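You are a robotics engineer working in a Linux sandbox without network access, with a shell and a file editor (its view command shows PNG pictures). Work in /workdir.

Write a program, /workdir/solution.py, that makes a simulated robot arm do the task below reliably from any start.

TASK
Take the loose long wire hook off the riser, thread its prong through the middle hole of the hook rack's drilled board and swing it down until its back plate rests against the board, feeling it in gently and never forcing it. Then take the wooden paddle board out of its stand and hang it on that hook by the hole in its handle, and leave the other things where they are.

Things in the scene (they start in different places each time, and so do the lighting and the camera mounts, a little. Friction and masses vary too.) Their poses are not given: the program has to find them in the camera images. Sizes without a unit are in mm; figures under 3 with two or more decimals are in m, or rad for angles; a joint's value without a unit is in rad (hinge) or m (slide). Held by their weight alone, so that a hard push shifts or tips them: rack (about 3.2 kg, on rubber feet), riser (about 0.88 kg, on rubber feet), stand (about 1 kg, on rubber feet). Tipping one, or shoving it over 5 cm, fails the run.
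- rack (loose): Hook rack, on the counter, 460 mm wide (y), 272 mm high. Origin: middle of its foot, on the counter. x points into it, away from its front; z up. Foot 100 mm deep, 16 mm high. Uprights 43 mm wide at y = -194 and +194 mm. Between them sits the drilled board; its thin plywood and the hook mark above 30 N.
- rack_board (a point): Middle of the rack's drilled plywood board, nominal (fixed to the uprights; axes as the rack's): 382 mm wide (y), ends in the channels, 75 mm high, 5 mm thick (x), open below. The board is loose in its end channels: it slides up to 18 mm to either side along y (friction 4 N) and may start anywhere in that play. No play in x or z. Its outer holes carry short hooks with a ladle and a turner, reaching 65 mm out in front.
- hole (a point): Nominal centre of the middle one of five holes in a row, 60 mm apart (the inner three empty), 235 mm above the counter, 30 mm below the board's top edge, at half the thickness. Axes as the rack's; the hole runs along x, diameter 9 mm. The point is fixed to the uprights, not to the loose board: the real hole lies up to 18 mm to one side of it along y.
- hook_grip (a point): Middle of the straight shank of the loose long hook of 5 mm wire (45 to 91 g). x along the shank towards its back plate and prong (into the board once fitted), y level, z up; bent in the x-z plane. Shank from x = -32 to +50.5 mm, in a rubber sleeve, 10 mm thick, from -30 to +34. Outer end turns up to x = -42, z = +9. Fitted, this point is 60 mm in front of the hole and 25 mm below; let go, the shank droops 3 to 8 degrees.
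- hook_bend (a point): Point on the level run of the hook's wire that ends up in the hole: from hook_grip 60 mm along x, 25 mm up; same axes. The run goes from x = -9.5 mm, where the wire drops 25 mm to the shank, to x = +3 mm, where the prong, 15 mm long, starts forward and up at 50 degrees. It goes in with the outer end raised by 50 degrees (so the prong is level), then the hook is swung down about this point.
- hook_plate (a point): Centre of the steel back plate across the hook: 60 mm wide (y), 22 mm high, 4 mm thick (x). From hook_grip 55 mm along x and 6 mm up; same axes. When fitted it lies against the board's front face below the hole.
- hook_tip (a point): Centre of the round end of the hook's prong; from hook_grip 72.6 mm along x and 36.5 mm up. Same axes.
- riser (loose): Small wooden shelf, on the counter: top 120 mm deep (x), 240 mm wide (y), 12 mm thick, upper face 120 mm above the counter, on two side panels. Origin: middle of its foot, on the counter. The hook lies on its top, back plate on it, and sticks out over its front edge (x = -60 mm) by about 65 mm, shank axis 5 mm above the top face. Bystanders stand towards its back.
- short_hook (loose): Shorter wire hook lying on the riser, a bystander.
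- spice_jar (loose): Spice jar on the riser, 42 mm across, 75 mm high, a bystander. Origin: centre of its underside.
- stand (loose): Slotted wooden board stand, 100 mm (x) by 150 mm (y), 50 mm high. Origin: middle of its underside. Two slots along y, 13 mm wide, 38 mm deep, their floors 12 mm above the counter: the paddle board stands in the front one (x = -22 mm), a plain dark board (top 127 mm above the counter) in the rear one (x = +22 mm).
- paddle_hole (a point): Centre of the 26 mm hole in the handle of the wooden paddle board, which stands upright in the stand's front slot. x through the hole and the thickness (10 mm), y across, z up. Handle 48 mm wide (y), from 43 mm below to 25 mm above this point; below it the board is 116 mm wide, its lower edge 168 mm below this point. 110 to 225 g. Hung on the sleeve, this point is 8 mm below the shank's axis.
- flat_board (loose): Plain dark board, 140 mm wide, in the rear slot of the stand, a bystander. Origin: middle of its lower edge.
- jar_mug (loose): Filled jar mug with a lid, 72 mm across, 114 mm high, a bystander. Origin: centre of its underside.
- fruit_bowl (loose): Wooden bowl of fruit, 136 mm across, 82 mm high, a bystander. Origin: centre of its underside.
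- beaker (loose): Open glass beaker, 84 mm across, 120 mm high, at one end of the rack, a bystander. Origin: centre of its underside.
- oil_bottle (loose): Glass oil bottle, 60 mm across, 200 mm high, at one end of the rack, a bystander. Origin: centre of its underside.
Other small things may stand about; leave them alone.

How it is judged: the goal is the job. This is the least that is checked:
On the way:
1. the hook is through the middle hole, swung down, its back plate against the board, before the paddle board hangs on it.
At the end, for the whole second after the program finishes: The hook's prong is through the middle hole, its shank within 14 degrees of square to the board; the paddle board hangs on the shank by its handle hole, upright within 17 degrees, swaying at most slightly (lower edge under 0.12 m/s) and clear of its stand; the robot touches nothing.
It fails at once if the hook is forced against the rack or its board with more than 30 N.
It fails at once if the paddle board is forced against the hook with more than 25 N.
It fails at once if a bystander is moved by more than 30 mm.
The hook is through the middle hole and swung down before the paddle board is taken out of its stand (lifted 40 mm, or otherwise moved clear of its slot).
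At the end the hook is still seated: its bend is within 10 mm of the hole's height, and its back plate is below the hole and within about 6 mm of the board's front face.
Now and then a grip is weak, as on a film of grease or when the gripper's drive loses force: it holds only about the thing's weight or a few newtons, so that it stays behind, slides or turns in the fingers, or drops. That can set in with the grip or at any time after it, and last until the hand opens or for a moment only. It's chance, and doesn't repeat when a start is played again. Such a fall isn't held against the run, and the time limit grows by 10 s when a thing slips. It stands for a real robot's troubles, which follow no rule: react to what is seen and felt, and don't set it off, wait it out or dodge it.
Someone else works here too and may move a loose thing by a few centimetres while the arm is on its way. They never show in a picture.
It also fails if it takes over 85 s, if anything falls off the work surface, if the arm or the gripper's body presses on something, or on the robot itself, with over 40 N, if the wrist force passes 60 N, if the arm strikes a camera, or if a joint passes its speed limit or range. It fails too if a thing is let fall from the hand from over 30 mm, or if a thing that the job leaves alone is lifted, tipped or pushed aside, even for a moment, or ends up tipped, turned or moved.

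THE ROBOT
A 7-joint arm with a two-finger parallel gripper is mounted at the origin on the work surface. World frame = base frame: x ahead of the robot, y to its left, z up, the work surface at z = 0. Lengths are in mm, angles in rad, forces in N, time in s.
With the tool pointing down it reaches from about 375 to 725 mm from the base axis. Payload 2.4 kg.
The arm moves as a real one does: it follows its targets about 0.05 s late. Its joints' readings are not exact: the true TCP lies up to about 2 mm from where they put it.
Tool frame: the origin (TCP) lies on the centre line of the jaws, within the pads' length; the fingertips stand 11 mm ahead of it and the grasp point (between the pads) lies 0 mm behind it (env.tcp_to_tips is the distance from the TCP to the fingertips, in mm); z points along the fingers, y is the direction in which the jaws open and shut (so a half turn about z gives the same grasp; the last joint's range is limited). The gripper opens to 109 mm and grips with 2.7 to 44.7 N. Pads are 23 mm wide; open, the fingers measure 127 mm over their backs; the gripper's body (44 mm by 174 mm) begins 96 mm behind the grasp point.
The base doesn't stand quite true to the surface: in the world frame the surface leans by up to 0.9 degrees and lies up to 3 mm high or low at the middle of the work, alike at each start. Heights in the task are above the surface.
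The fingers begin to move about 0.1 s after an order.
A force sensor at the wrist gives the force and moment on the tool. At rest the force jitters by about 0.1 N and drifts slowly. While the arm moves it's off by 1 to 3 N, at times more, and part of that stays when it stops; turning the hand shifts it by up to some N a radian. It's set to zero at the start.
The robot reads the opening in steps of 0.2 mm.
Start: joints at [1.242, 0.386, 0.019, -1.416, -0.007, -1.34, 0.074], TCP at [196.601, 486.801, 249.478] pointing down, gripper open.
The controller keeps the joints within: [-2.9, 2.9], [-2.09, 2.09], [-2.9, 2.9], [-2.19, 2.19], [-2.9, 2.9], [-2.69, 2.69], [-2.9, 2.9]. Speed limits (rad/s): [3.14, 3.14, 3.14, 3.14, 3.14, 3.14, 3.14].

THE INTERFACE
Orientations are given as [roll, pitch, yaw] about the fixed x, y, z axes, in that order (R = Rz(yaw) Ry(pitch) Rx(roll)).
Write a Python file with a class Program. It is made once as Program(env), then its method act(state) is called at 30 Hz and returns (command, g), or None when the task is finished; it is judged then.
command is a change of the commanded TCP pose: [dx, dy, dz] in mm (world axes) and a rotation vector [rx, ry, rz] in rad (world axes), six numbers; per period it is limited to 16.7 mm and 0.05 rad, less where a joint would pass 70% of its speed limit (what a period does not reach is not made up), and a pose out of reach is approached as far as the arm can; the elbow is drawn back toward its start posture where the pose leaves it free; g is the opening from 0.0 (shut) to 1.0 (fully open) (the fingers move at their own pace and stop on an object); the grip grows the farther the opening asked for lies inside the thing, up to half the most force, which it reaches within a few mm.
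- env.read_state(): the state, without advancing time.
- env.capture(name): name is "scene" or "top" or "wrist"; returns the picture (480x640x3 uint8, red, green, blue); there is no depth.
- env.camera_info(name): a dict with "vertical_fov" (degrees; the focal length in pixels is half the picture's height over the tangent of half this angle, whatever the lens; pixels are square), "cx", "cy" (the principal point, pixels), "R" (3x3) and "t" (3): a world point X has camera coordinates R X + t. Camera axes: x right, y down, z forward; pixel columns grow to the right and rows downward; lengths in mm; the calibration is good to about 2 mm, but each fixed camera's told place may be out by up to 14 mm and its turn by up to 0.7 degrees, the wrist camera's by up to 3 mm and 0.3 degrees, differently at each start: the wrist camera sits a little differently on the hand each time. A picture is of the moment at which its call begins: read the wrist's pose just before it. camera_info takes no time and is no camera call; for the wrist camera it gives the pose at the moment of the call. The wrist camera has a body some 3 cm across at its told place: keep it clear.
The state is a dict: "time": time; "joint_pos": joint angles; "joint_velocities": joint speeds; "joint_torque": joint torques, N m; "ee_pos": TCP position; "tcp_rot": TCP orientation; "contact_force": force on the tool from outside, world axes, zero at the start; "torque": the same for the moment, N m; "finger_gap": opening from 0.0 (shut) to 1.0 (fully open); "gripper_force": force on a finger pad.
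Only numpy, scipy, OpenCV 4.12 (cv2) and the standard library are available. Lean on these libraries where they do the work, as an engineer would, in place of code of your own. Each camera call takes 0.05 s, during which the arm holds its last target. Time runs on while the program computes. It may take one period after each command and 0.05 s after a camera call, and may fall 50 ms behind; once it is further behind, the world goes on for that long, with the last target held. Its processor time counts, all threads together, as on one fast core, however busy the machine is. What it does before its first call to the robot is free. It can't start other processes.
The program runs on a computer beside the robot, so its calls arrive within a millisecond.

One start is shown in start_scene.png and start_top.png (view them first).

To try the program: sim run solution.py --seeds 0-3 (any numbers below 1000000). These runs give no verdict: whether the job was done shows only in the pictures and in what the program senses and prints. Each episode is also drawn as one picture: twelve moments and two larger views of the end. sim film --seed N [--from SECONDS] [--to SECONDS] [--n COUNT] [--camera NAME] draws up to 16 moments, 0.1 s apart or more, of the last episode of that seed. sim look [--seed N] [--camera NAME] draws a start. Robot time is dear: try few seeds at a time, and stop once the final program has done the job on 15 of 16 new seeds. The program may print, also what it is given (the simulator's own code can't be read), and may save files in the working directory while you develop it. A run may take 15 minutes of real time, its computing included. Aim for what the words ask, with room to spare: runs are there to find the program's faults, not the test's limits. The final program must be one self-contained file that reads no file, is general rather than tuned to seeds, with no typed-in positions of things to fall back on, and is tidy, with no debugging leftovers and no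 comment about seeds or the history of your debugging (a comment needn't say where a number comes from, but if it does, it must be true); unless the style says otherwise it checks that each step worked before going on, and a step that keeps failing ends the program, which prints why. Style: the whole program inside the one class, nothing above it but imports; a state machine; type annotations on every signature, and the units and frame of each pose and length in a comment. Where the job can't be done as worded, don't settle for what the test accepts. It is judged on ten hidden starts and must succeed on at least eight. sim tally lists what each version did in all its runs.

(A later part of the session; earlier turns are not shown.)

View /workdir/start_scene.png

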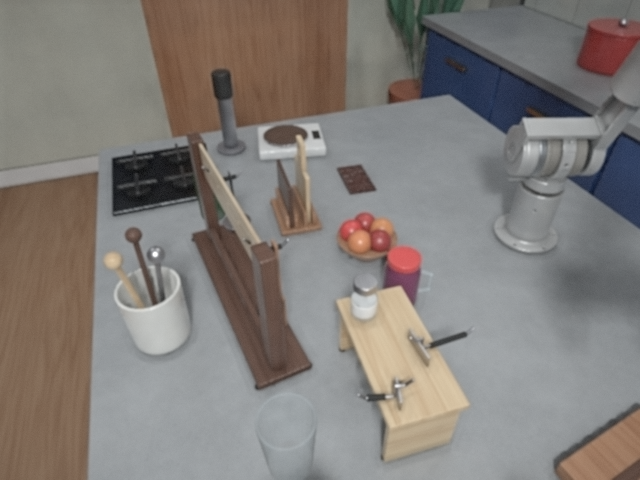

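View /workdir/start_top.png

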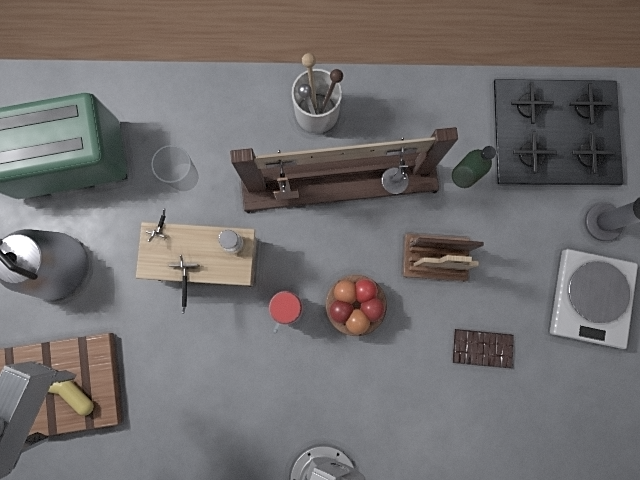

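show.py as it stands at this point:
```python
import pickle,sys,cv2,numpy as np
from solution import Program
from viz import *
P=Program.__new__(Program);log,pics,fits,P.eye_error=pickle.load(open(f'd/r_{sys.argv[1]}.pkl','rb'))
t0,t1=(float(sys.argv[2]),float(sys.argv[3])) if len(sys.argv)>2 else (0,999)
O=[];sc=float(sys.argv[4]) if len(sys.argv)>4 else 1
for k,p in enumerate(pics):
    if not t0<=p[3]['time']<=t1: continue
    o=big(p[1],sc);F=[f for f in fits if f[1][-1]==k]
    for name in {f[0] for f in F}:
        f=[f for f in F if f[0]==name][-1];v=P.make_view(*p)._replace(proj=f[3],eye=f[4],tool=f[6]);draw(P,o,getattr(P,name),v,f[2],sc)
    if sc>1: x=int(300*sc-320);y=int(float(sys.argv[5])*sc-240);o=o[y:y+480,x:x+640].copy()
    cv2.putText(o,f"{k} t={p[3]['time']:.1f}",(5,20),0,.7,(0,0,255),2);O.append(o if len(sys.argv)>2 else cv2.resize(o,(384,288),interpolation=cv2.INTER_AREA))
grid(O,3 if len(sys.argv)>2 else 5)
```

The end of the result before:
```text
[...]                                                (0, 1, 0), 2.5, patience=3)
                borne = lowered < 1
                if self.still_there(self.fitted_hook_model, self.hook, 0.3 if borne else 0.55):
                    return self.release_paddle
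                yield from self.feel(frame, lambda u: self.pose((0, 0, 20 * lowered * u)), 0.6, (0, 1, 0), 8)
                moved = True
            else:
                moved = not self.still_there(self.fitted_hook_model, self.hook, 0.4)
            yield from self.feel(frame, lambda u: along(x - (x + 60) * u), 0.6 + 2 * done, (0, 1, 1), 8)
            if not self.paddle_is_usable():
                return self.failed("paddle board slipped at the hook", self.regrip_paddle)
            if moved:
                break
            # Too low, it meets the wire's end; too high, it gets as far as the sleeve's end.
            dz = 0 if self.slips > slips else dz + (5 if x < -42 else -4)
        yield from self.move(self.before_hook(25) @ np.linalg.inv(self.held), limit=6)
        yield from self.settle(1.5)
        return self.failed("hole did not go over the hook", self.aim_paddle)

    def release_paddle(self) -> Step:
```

```bash
cd /workdir && md5sum solution.py && sim run solution.py --seeds 108-115 | cut -c1-220
```

```text
afaa9af9bff244d4b72bf528bbbaf01b  solution.py
seed 108: ran (43.38 s, 0.92 s of it while the program computed)
  peaks (forces smoothed over 0.04 s; joint_speed as a share of its limit): {'wrist_N': 5.0, 'joint_speed': 0.53}; upsets: ['rack was moved 27 mm at 11.5 s']
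  printed:
     25.7 s: hook fitted
     42.0 s: done: the paddle board hangs on the hook
seed 109: ran (44.07 s, 0.9 s of it while the program computed)
  peaks (forces smoothed over 0.04 s; joint_speed as a share of its limit): {'wrist_N': 5.57, 'joint_speed': 0.65}
  printed:
     25.6 s: hook fitted
     42.7 s: done: the paddle board hangs on the hook
seed 110: ran (45.39 s, 0.88 s of it while the program computed)
  peaks (forces smoothed over 0.04 s; joint_speed as a share of its limit): {'wrist_N': 6.86, 'joint_speed': 0.55}
  printed:
     25.4 s: hook fitted
     44.0 s: done: the paddle board hangs on the hook
seed 111: ran (52.08 s, 0.82 s of it while the program computed)
  peaks (forces smoothed over 0.04 s; joint_speed as a share of its limit): {'wrist_N': 6.91, 'joint_speed': 0.6}
  printed:
     25.6 s: hook fitted
     32.2 s: paddle board slipped on lifting; next: regrip_paddle
     50.7 s: done: the paddle board hangs on the hook
seed 112: ran (53.61 s, 0.96 s of it while the program computed)
  peaks (forces smoothed over 0.04 s; joint_speed as a share of its limit): {'wrist_N': 6.43, 'joint_speed': 0.66}
  printed:
     15.1 s: hook disturbed before the hole; next: back_off_hook
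     31.7 s: hook fitted
     37.3 s: paddle board slipped on lifting; next: regrip_paddle
     40.4 s: paddle board not found standing; next: survey
     46.3 s: paddle board not found standing; next: survey
     52.3 s: paddle board not found standing; next: survey
     52.3 s: what is needed next is nowhere to be picked up; giving up
seed 113: ran (42.7 s, 0.8 s of it while the program computed)
  peaks (forces smoothed over 0.04 s; joint_speed as a share of its limit): {'wrist_N': 5.54, 'joint_speed': 0.55}
  printed:
     25.3 s: hook fitted
     41.4 s: done: the paddle board hangs on the hook
seed 114: ran (42.53 s, 0.92 s of it while the program computed)
  peaks (forces smoothed over 0.04 s; joint_speed as a share of its limit): {'wrist_N': 5.56, 'joint_speed': 0.55}
  printed:
     25.0 s: hook fitted
     41.2 s: done: the paddle board hangs on the hook
seed 115: ran (42.85 s, 0.92 s of it while the program computed)
  peaks (forces smoothed over 0.04 s; joint_speed as a share of its limit): {'wrist_N': 5.53, 'joint_speed': 0.54}
  printed:
     25.0 s: hook fitted
     41.5 s: done: the paddle board hangs on the hook
seed 108 drawn, picture: /workdir/pics/film_69_108.png
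seed 109 drawn, picture: /workdir/pics/film_69_109.png
seed 110 drawn, picture: /workdir/pics/film_69_110.png
seed 111 drawn, picture: /workdir/pics/film_69_111.png
seed 112 drawn, picture: /workdir/pics/film_69_112.png
seed 113 drawn, picture: /workdir/pics/film_69_113.png
seed 114 drawn, picture: /workdir/pics/film_69_114.png
seed 115 drawn, picture: /workdir/pics/film_69_115.png
8 run
```

View /workdir/pics/film_69_112.png

```bash
cd /workdir && sim film --seed 112 --from 35.5 --to 40.4 --n 16 --camera wrist; sim film --seed 112 --from 35.5 --to 40.4 --n 16 --camera scene
```

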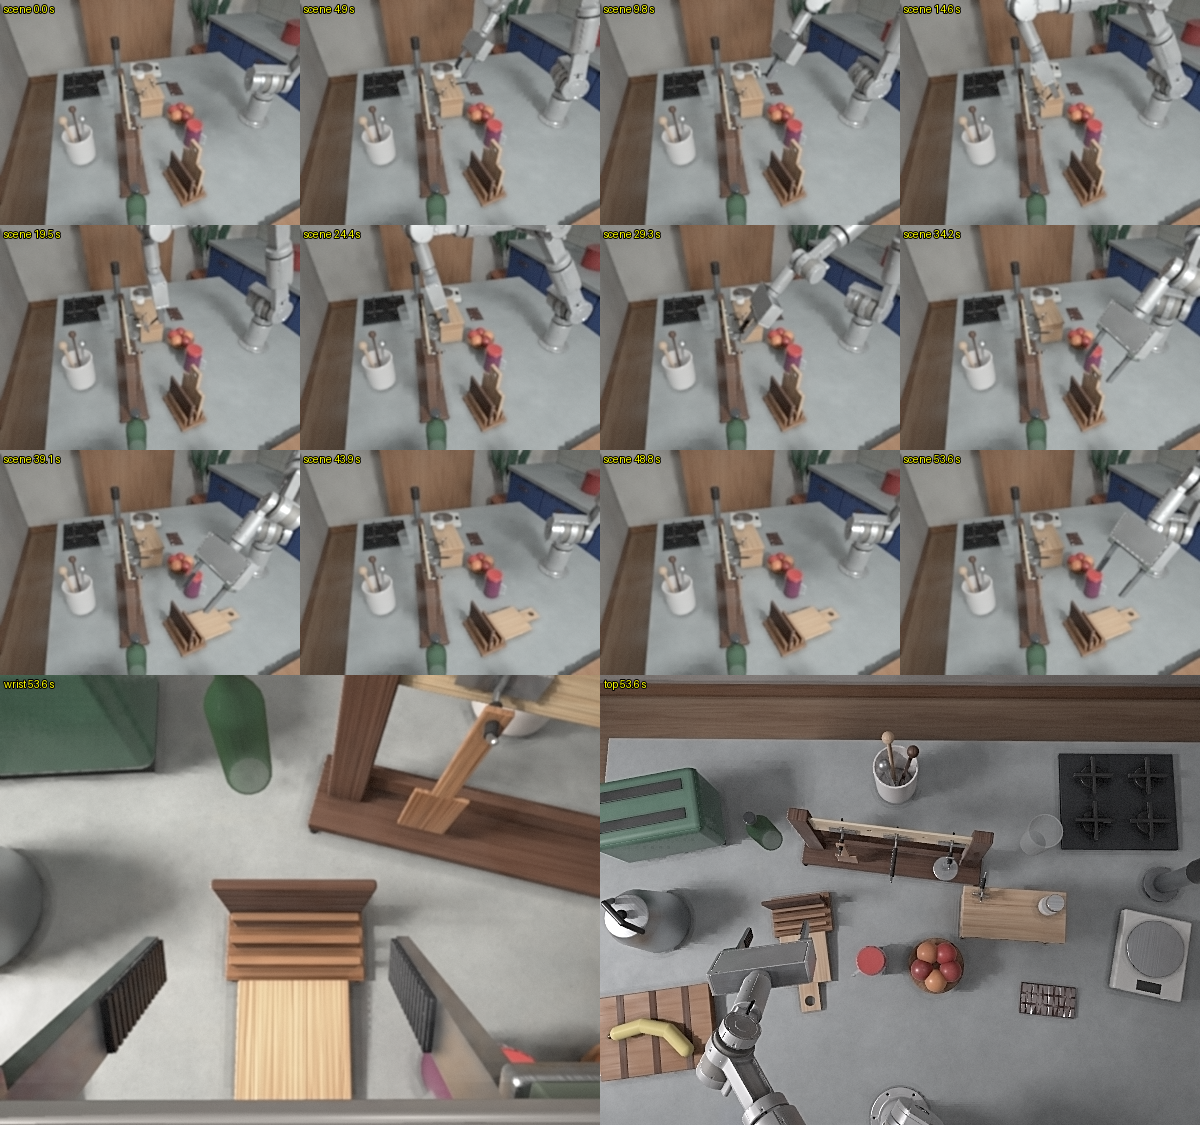

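```text
picture: /workdir/pics/part_7_112.png
picture: /workdir/pics/part_8_112.png
```

View /workdir/pics/part_7_112.png

View /workdir/pics/part_8_112.png

```bash
cd /workdir && sim run dev.py --seeds 112 | cut -c1-260; f=$(ls -t d/l_* | head -1); echo $f; cat $f | cut -c1-170
```

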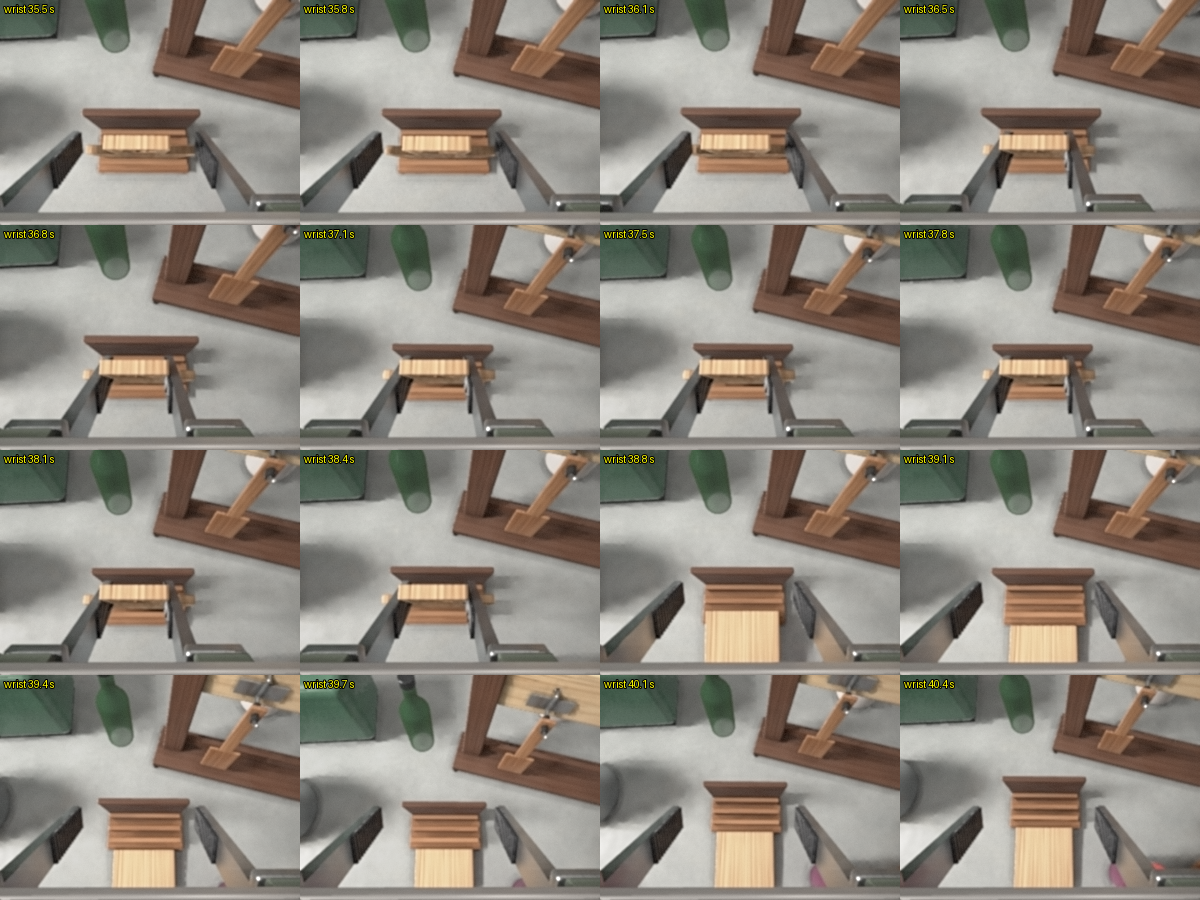

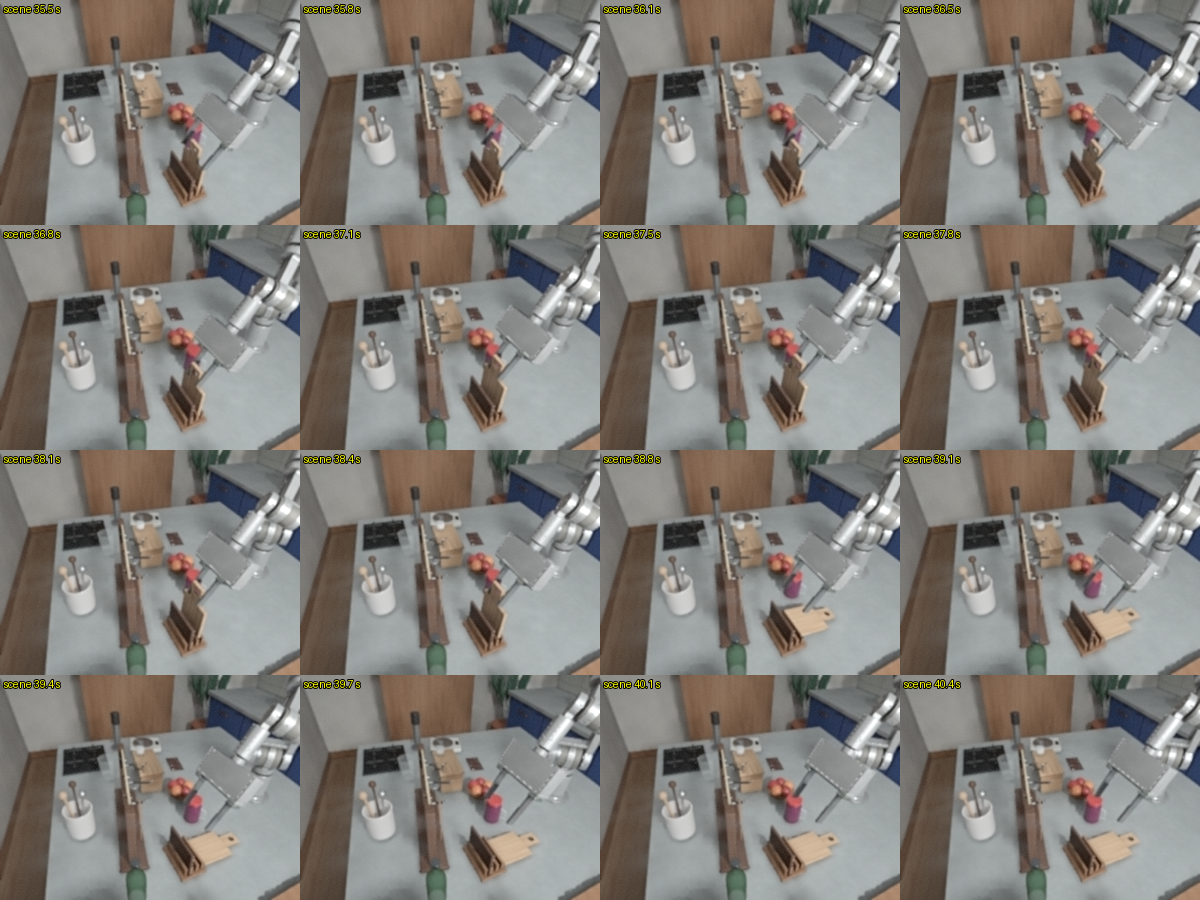

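```text
seed 112: ran (47.65 s, 0.82 s of it while the program computed)
  peaks (forces smoothed over 0.04 s; joint_speed as a share of its limit): {'wrist_N': 7.78, 'joint_speed': 0.66}
  printed:
    key 140791 None
     25.7 s: hook fitted
     31.3 s: paddle board slipped on lifting; next: regrip_paddle
     34.3 s: paddle board not found standing; next: survey
     40.3 s: paddle board not found standing; next: survey
     46.2 s: paddle board not found standing; next: survey
     46.2 s: what is needed next is nowhere to be picked up; giving up
    feel 1.00/0.4N/(-0.0,0.0) <0.96> 1.00/2.4N/(0.1,0.2) 0.18/2.9N/(0.0,0.0) 0.15/9.7N/(0.0,0.0) weak at []
seed 112 drawn, picture: /workdir/pics/film_70_112.png
1 run
d/l_140791.txt
  5.2 hook_model [ 408.3 -252.8  124.7    0.3   -0.     0.8] sup=0.93
  5.2 riser_model [ 487.9 -258.2  119.2    0.7    0.2   -3.3] sup=0.84
  6.1 hook_model [ 408.5 -253.   125.3    0.1   -0.2    0.9] sup=0.94
  7.2 hook_model [ 408.3 -253.3  125.5   -0.    -0.3    0.8] sup=0.89
  8.4 held [  8.5   0.1  -9.  179.8 -27.7  -0.1] slip=False sup=0.91/0.93 gap=8.7 gf=22.4
 11.6 held [   8.7    0.1   -9.  -179.7  -27.6    0. ] slip=False sup=0.80/0.81 gap=8.7 gf=22.4
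 11.6 rack_model [648.3  13.7 233.2  -0.4   0.3  -7.3] sup=0.82
 15.1 held [   8.9   -0.1   -9.1 -179.5  -27.4   -0.2] slip=False sup=0.88/0.89 gap=8.7 gf=22.4
 18.6 feel done=1.00 give=[ 0. -0.  0.] peak=0.4 F=[-0.09 -0.21 -0.18] frame=[647.8  13.8 233.6  -6.8]
 18.6 there board_model 0.96
 22.1 feel done=1.00 give=[-0.01  0.06  0.16] peak=2.4 F=[-0.18 -0.18 -0.19] frame=[647.8  13.8 233.6  -6.8]
 22.4 feel done=0.18 give=[0.   0.04 0.  ] peak=2.9 F=[-2.98  0.33 -0.68] frame=[647.8  13.8 233.6  -6.8]
 22.4 held [  8.7   0.   -9.1 179.3 -27.2  -0.2] slip=False sup=0.72/0.60 gap=8.7 gf=22.4
 22.4 rack_model [647.7  14.7 234.4   0.2   0.6  -6.8] sup=0.73
 25.7 rack_model [647.3  14.8 234.4  -0.4   0.3  -7.1] sup=0.79
 25.7 fitted [587.9  20.6 199.3  -0.9  -6.5  -6.9] sup=[0.94, 0.83]
 25.7 ** hook fitted
 27.6 paddle_model [470.9 254.3 176.8  -0.    0.9   8.2] sup=1.00
 28.5 paddle_model [470.2 254.9 178.2  -0.5   1.2   7.5] sup=0.78
 29.5 paddle_model [470.7 254.8 175.2   0.3   1.1   8.1] sup=0.91
 30.5 hook [587.9  20.6 199.3  -0.9  -6.5  -6.9] 0.91
 31.3 held [  9.    0.2 -19.9 179.8 -31.2  -0.1] slip=True sup=0.94/0.94 gap=47.9 gf=22.3
 31.3 ** paddle board slipped on lifting; next: regrip_paddle
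 32.2 feel done=0.15 give=[0. 0. 0.] peak=9.7 F=[-1.99 -0.78  9.84] frame=[0. 0. 0. 0.]
 34.3 paddle_model None sup=0.59
 34.3 ** paddle board not found standing; next: survey
 40.3 paddle_model None sup=0.67
 40.3 ** paddle board not found standing; next: survey
 46.2 paddle_model None sup=0.69
 46.2 ** paddle board not found standing; next: survey
 46.2 ** what is needed next is nowhere to be picked up; giving up
```

```bash
cd /workdir && python3 show.py 140791 27 31.5 2.5 310; for f in $(ls -t d/l_* | head -8); do echo $f; grep -A4 "hook fitted" $f | tail -4| cut -c1-90;  grep -A30 "hook fitted" $f | grep -E "held|feel" | cut -c1-100; done
```

View /workdir/m.png

```text
d/l_140791.txt
 27.6 paddle_model [470.9 254.3 176.8  -0.    0.9   8.2] sup=1.00
 28.5 paddle_model [470.2 254.9 178.2  -0.5   1.2   7.5] sup=0.78
 29.5 paddle_model [470.7 254.8 175.2   0.3   1.1   8.1] sup=0.91
 30.5 hook [587.9  20.6 199.3  -0.9  -6.5  -6.9] 0.91
 31.3 held [  9.    0.2 -19.9 179.8 -31.2  -0.1] slip=True sup=0.94/0.94 gap=47.9 gf=22.3
 32.2 feel done=0.15 give=[0. 0. 0.] peak=9.7 F=[-1.99 -0.78  9.84] frame=[0. 0. 0. 0.]
d/l_367035.txt
 27.1 paddle_model [459.3 278.4 179.9   0.3   1.6  -5.2] sup=0.99
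 28.0 paddle_model [459.4 278.3 179.9   0.2   1.2  -5.1] sup=0.91
 29.1 paddle_model [459.8 277.9 180.4   0.1   0.9  -4.9] sup=0.90
 30.1 hook [607.7  37.3 199.1  -1.3  -6.3  -0.4] 0.90
 30.9 held [   6.    -0.3  -14.8 -180.   -31.    -0. ] slip=False sup=0.94/0.93 gap=47.9 gf=22.3
 33.4 held [  5.9  -0.3 -14.9 179.8 -31.1   0.1] slip=False sup=0.94/0.96 gap=47.9 gf=22.3
 34.5 held [   6.    -0.4  -14.9 -180.   -31.1   -0.1] slip=False sup=0.98/0.97 gap=47.9 gf=22.3
 35.0 held [   6.    -0.4  -14.9 -179.7  -31.    -0.2] slip=False sup=0.99/0.95 gap=47.9 gf=22.3
 38.1 feel done=1.00 give=[ 0. -0.  0.] peak=0.5 F=[-0.04 -0.03  0.11] frame=[609.   37.1 198.2  -0.
 38.1 held [   6.1   -0.4  -14.7 -179.9  -30.9   -0.1] slip=False sup=0.92/0.92 gap=47.9 gf=22.3
 38.9 feel done=0.36 give=[ 0.   -0.02 -0.  ] peak=2.6 F=[-0.46 -0.29  2.69] frame=[609.   37.1 198.
d/l_17663.txt
 27.7 paddle_model [472.9 250.7 180.2   0.2   0.9   4.2] sup=1.00
 28.6 paddle_model [472.9 251.1 179.5   0.1   1.1   4.2] sup=0.97
 29.7 paddle_model [473.3 250.7 180.4  -0.    0.4   3.8] sup=0.92
 30.6 hook [614.   16.9 200.3  -0.5  -5.6  -5.8] 0.92
 31.5 held [   6.     0.1  -14.9 -179.9  -30.4   -0.4] slip=False sup=0.90/0.98 gap=47.9 gf=22.3
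 33.3 held [   5.9   -0.2  -14.9 -179.4  -30.5   -0.2] slip=False sup=0.90/0.97 gap=47.9 gf=22.3
 34.2 held [   5.9   -0.1  -15.  -179.5  -30.6   -0.1] slip=False sup=0.93/0.96 gap=47.9 gf=22.3
 35.0 held [   5.8   -0.1  -15.  -179.5  -30.6   -0.1] slip=False sup=0.93/0.97 gap=47.9 gf=22.3
 38.1 feel done=1.00 give=[-0. -0.  0.] peak=0.5 F=[ 0.18 -0.2  -0.05] frame=[614.4  16.5 199.7  -5.
 38.1 held [   5.9   -0.   -15.  -179.7  -30.8   -0.3] slip=False sup=0.95/0.95 gap=47.9 gf=22.3
 39.0 feel done=0.44 give=[-0.  0. -0.] peak=2.8 F=[-0.99  0.05  2.72] frame=[614.4  16.5 199.7  -5.
d/l_176253.txt
 27.9 paddle_model [472.8 271.4 182.8   0.1   1.2  -7.2] sup=0.93
 29.0 paddle_model [473.3 271.8 180.7   0.3   1.2  -7.7] sup=0.91
 30.1 paddle_model [472.9 271.5 182.8  -0.    1.2  -7.8] sup=0.71
 31.1 hook [608.5  -3.5 199.3  -0.2  -6.    2.9] 0.71
 31.9 held [   5.6   -0.2  -13.7 -178.6  -31.3   -0.3] slip=False sup=0.91/0.92 gap=47.9 gf=22.3
 34.4 held [   5.3   -0.4  -13.3 -178.5  -31.2   -0.2] slip=False sup=0.91/0.93 gap=47.9 gf=22.3
 35.4 held [   5.1   -0.4  -13.  -178.5  -31.1   -0.2] slip=False sup=0.92/0.93 gap=47.9 gf=22.3
 36.1 held [   5.    -0.4  -12.8 -178.6  -31.    -0.2] slip=False sup=0.92/0.92 gap=47.9 gf=22.3
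 39.2 feel done=1.00 give=[ 0. -0.  0.] peak=0.7 F=[0.36 0.14 0.03] frame=[609.   -4.  198.9   3.2]
 39.2 held [   5.2   -0.2  -12.4 -179.1  -30.9   -0.2] slip=False sup=0.93/0.96 gap=47.9 gf=22.3
 39.9 feel done=0.33 give=[ 0.    0.01 -0.  ] peak=2.7 F=[-0.84  0.12  2.68] frame=[609.   -4.  198.
d/l_265538.txt
 27.5 paddle_model [ 457.1 -273.3  183.7    0.3    0.5    7.8] sup=0.98
 28.4 paddle_model [ 457.3 -273.1  181.5    0.4    0.4    8. ] sup=0.93
 29.5 paddle_model [ 457.1 -274.1  182.2   -0.2    0.5    7.6] sup=1.00
 30.5 hook [619.1 -17.9 203.9   1.8  -1.6  -0.2] 1.00
 31.3 held [   6.    -0.1  -14.4 -179.   -30.5   -0.4] slip=False sup=0.96/0.97 gap=47.9 gf=22.3
 33.7 held [   6.    -0.2  -14.5 -178.5  -30.5   -0.4] slip=False sup=0.95/0.95 gap=47.9 gf=22.3
 34.5 held [   6.    -0.1  -14.5 -178.7  -30.6   -0.4] slip=False sup=0.95/0.95 gap=47.9 gf=22.3
 35.2 held [   6.    -0.1  -14.6 -178.6  -30.6   -0.5] slip=False sup=0.95/0.95 gap=47.9 gf=22.3
 38.3 feel done=1.00 give=[-0.  0. -0.] peak=0.6 F=[ 0.13  0.13 -0.35] frame=[619.1 -18.9 202.9  -0.
 38.3 held [   6.     0.   -14.5 -179.1  -30.5   -0.3] slip=False sup=0.99/1.00 gap=47.9 gf=22.3
 39.5 feel done=0.61 give=[0.   0.02 0.  ] peak=2.8 F=[-0.68  0.17  2.79] frame=[619.1 -18.9 202.9  
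d/l_129660.txt
 38.0 paddle_model [ 465.4 -264.1  182.7    0.2    0.8    4.3] sup=0.94
 38.9 paddle_model [ 465.8 -264.2  181.     0.3    0.9    4.7] sup=0.91
 40.0 paddle_model [ 465.6 -264.5  182.     0.     0.9    4.7] sup=0.96
 41.0 hook [615.1   9.  199.7  -0.8  -6.5  -3.2] 0.96
 41.8 held [   5.6   -0.2  -14.4 -179.1  -31.     0. ] slip=False sup=0.96/0.96 gap=47.9 gf=22.3
 44.2 held [   5.5   -0.1  -14.5 -179.1  -31.    -0.1] slip=False sup=0.95/0.94 gap=47.9 gf=22.3
 45.4 held [   5.5   -0.1  -14.6 -179.   -31.1   -0.3] slip=False sup=0.93/0.93 gap=47.9 gf=22.3
 45.8 held [   5.5   -0.2  -14.7 -178.9  -31.1   -0.2] slip=False sup=0.90/0.91 gap=47.9 gf=22.3
 48.9 feel done=1.00 give=[ 0. -0. -0.] peak=0.7 F=[0.06 0.12 0.08] frame=[616.4   8.1 199.1  -3.1]
 48.9 held [   5.6   -0.   -14.7 -179.1  -31.    -0.6] slip=False sup=0.91/0.90 gap=47.9 gf=22.3
 49.8 feel done=0.41 give=[0. 0. 0.] peak=2.8 F=[-0.73 -0.02  2.74] frame=[616.4   8.1 199.1  -3.1]
d/l_273943.txt
 37.2 paddle_model [ 455.1 -278.8  184.5   -0.     0.5   -1.5] sup=0.98
 38.1 paddle_model [ 456.1 -279.1  182.2    0.3    0.5   -1.2] sup=0.91
 39.2 paddle_model [ 456.1 -279.7  182.7    0.1    0.6   -1.4] sup=0.93
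 40.2 hook [608.  -26.2 200.6   0.9  -3.8   5.1] 0.93
 41.0 held [   6.    -0.2  -14.5 -178.8  -30.7   -0.2] slip=False sup=0.93/0.93 gap=47.9 gf=22.3
 43.3 held [   6.1   -0.3  -14.6 -178.6  -30.6   -0.1] slip=False sup=0.93/0.93 gap=47.9 gf=22.3
 44.1 held [   6.1   -0.3  -14.6 -178.5  -30.6   -0.1] slip=False sup=0.93/0.93 gap=47.9 gf=22.3
 44.6 held [   6.1   -0.3  -14.6 -178.5  -30.6   -0.2] slip=False sup=0.93/0.93 gap=47.9 gf=22.3
 47.7 feel done=1.00 give=[ 0. -0. -0.] peak=0.6 F=[ 0.35 -0.04 -0.1 ] frame=[608.5 -26.9 200.3   4.
 47.7 held [   6.1    0.   -14.5 -179.6  -30.6   -0. ] slip=False sup=0.99/1.00 gap=47.9 gf=22.3
 48.6 feel done=0.43 give=[-0. -0.  0.] peak=2.9 F=[-0.92  0.06  2.85] frame=[608.5 -26.9 200.3   4.
d/l_197686.txt
 44.2 paddle_model [475.8 276.4 180.6   0.2   1.1   0.7] sup=1.00
 45.2 paddle_model [476.3 276.7 179.4   0.4   1.    0.8] sup=0.91
 46.3 paddle_model [476.9 275.7 180.2  -0.    1.    0.5] sup=0.90
 47.2 hook [608.6  34.4 200.2  -3.   -4.2  -6.3] 0.90
 48.1 held [   6.    -0.   -14.7 -178.8  -31.    -0.2] slip=False sup=0.96/0.98 gap=47.9 gf=22.3
 49.9 held [   5.9   -0.1  -14.7 -178.8  -31.    -0.3] slip=False sup=0.96/0.96 gap=47.9 gf=22.3
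 50.8 held [   6.    -0.1  -14.7 -178.8  -31.    -0.3] slip=False sup=0.96/0.96 gap=47.9 gf=22.3
 51.2 held [   5.9   -0.1  -14.7 -178.8  -31.    -0.3] slip=False sup=0.96/0.96 gap=47.9 gf=22.3
 54.3 feel done=1.00 give=[-0.  0.  0.] peak=0.7 F=[-0.1   0.25 -0.05] frame=[609.9  33.7 199.7  -6.
 54.3 held [   5.9   -0.1  -14.7 -179.   -31.    -0.3] slip=False sup=0.96/0.96 gap=47.9 gf=22.3
 55.3 feel done=0.46 give=[-0.   -0.01 -0.  ] peak=2.6 F=[-0.73 -0.25  2.68] frame=[609.9  33.7 199.
```

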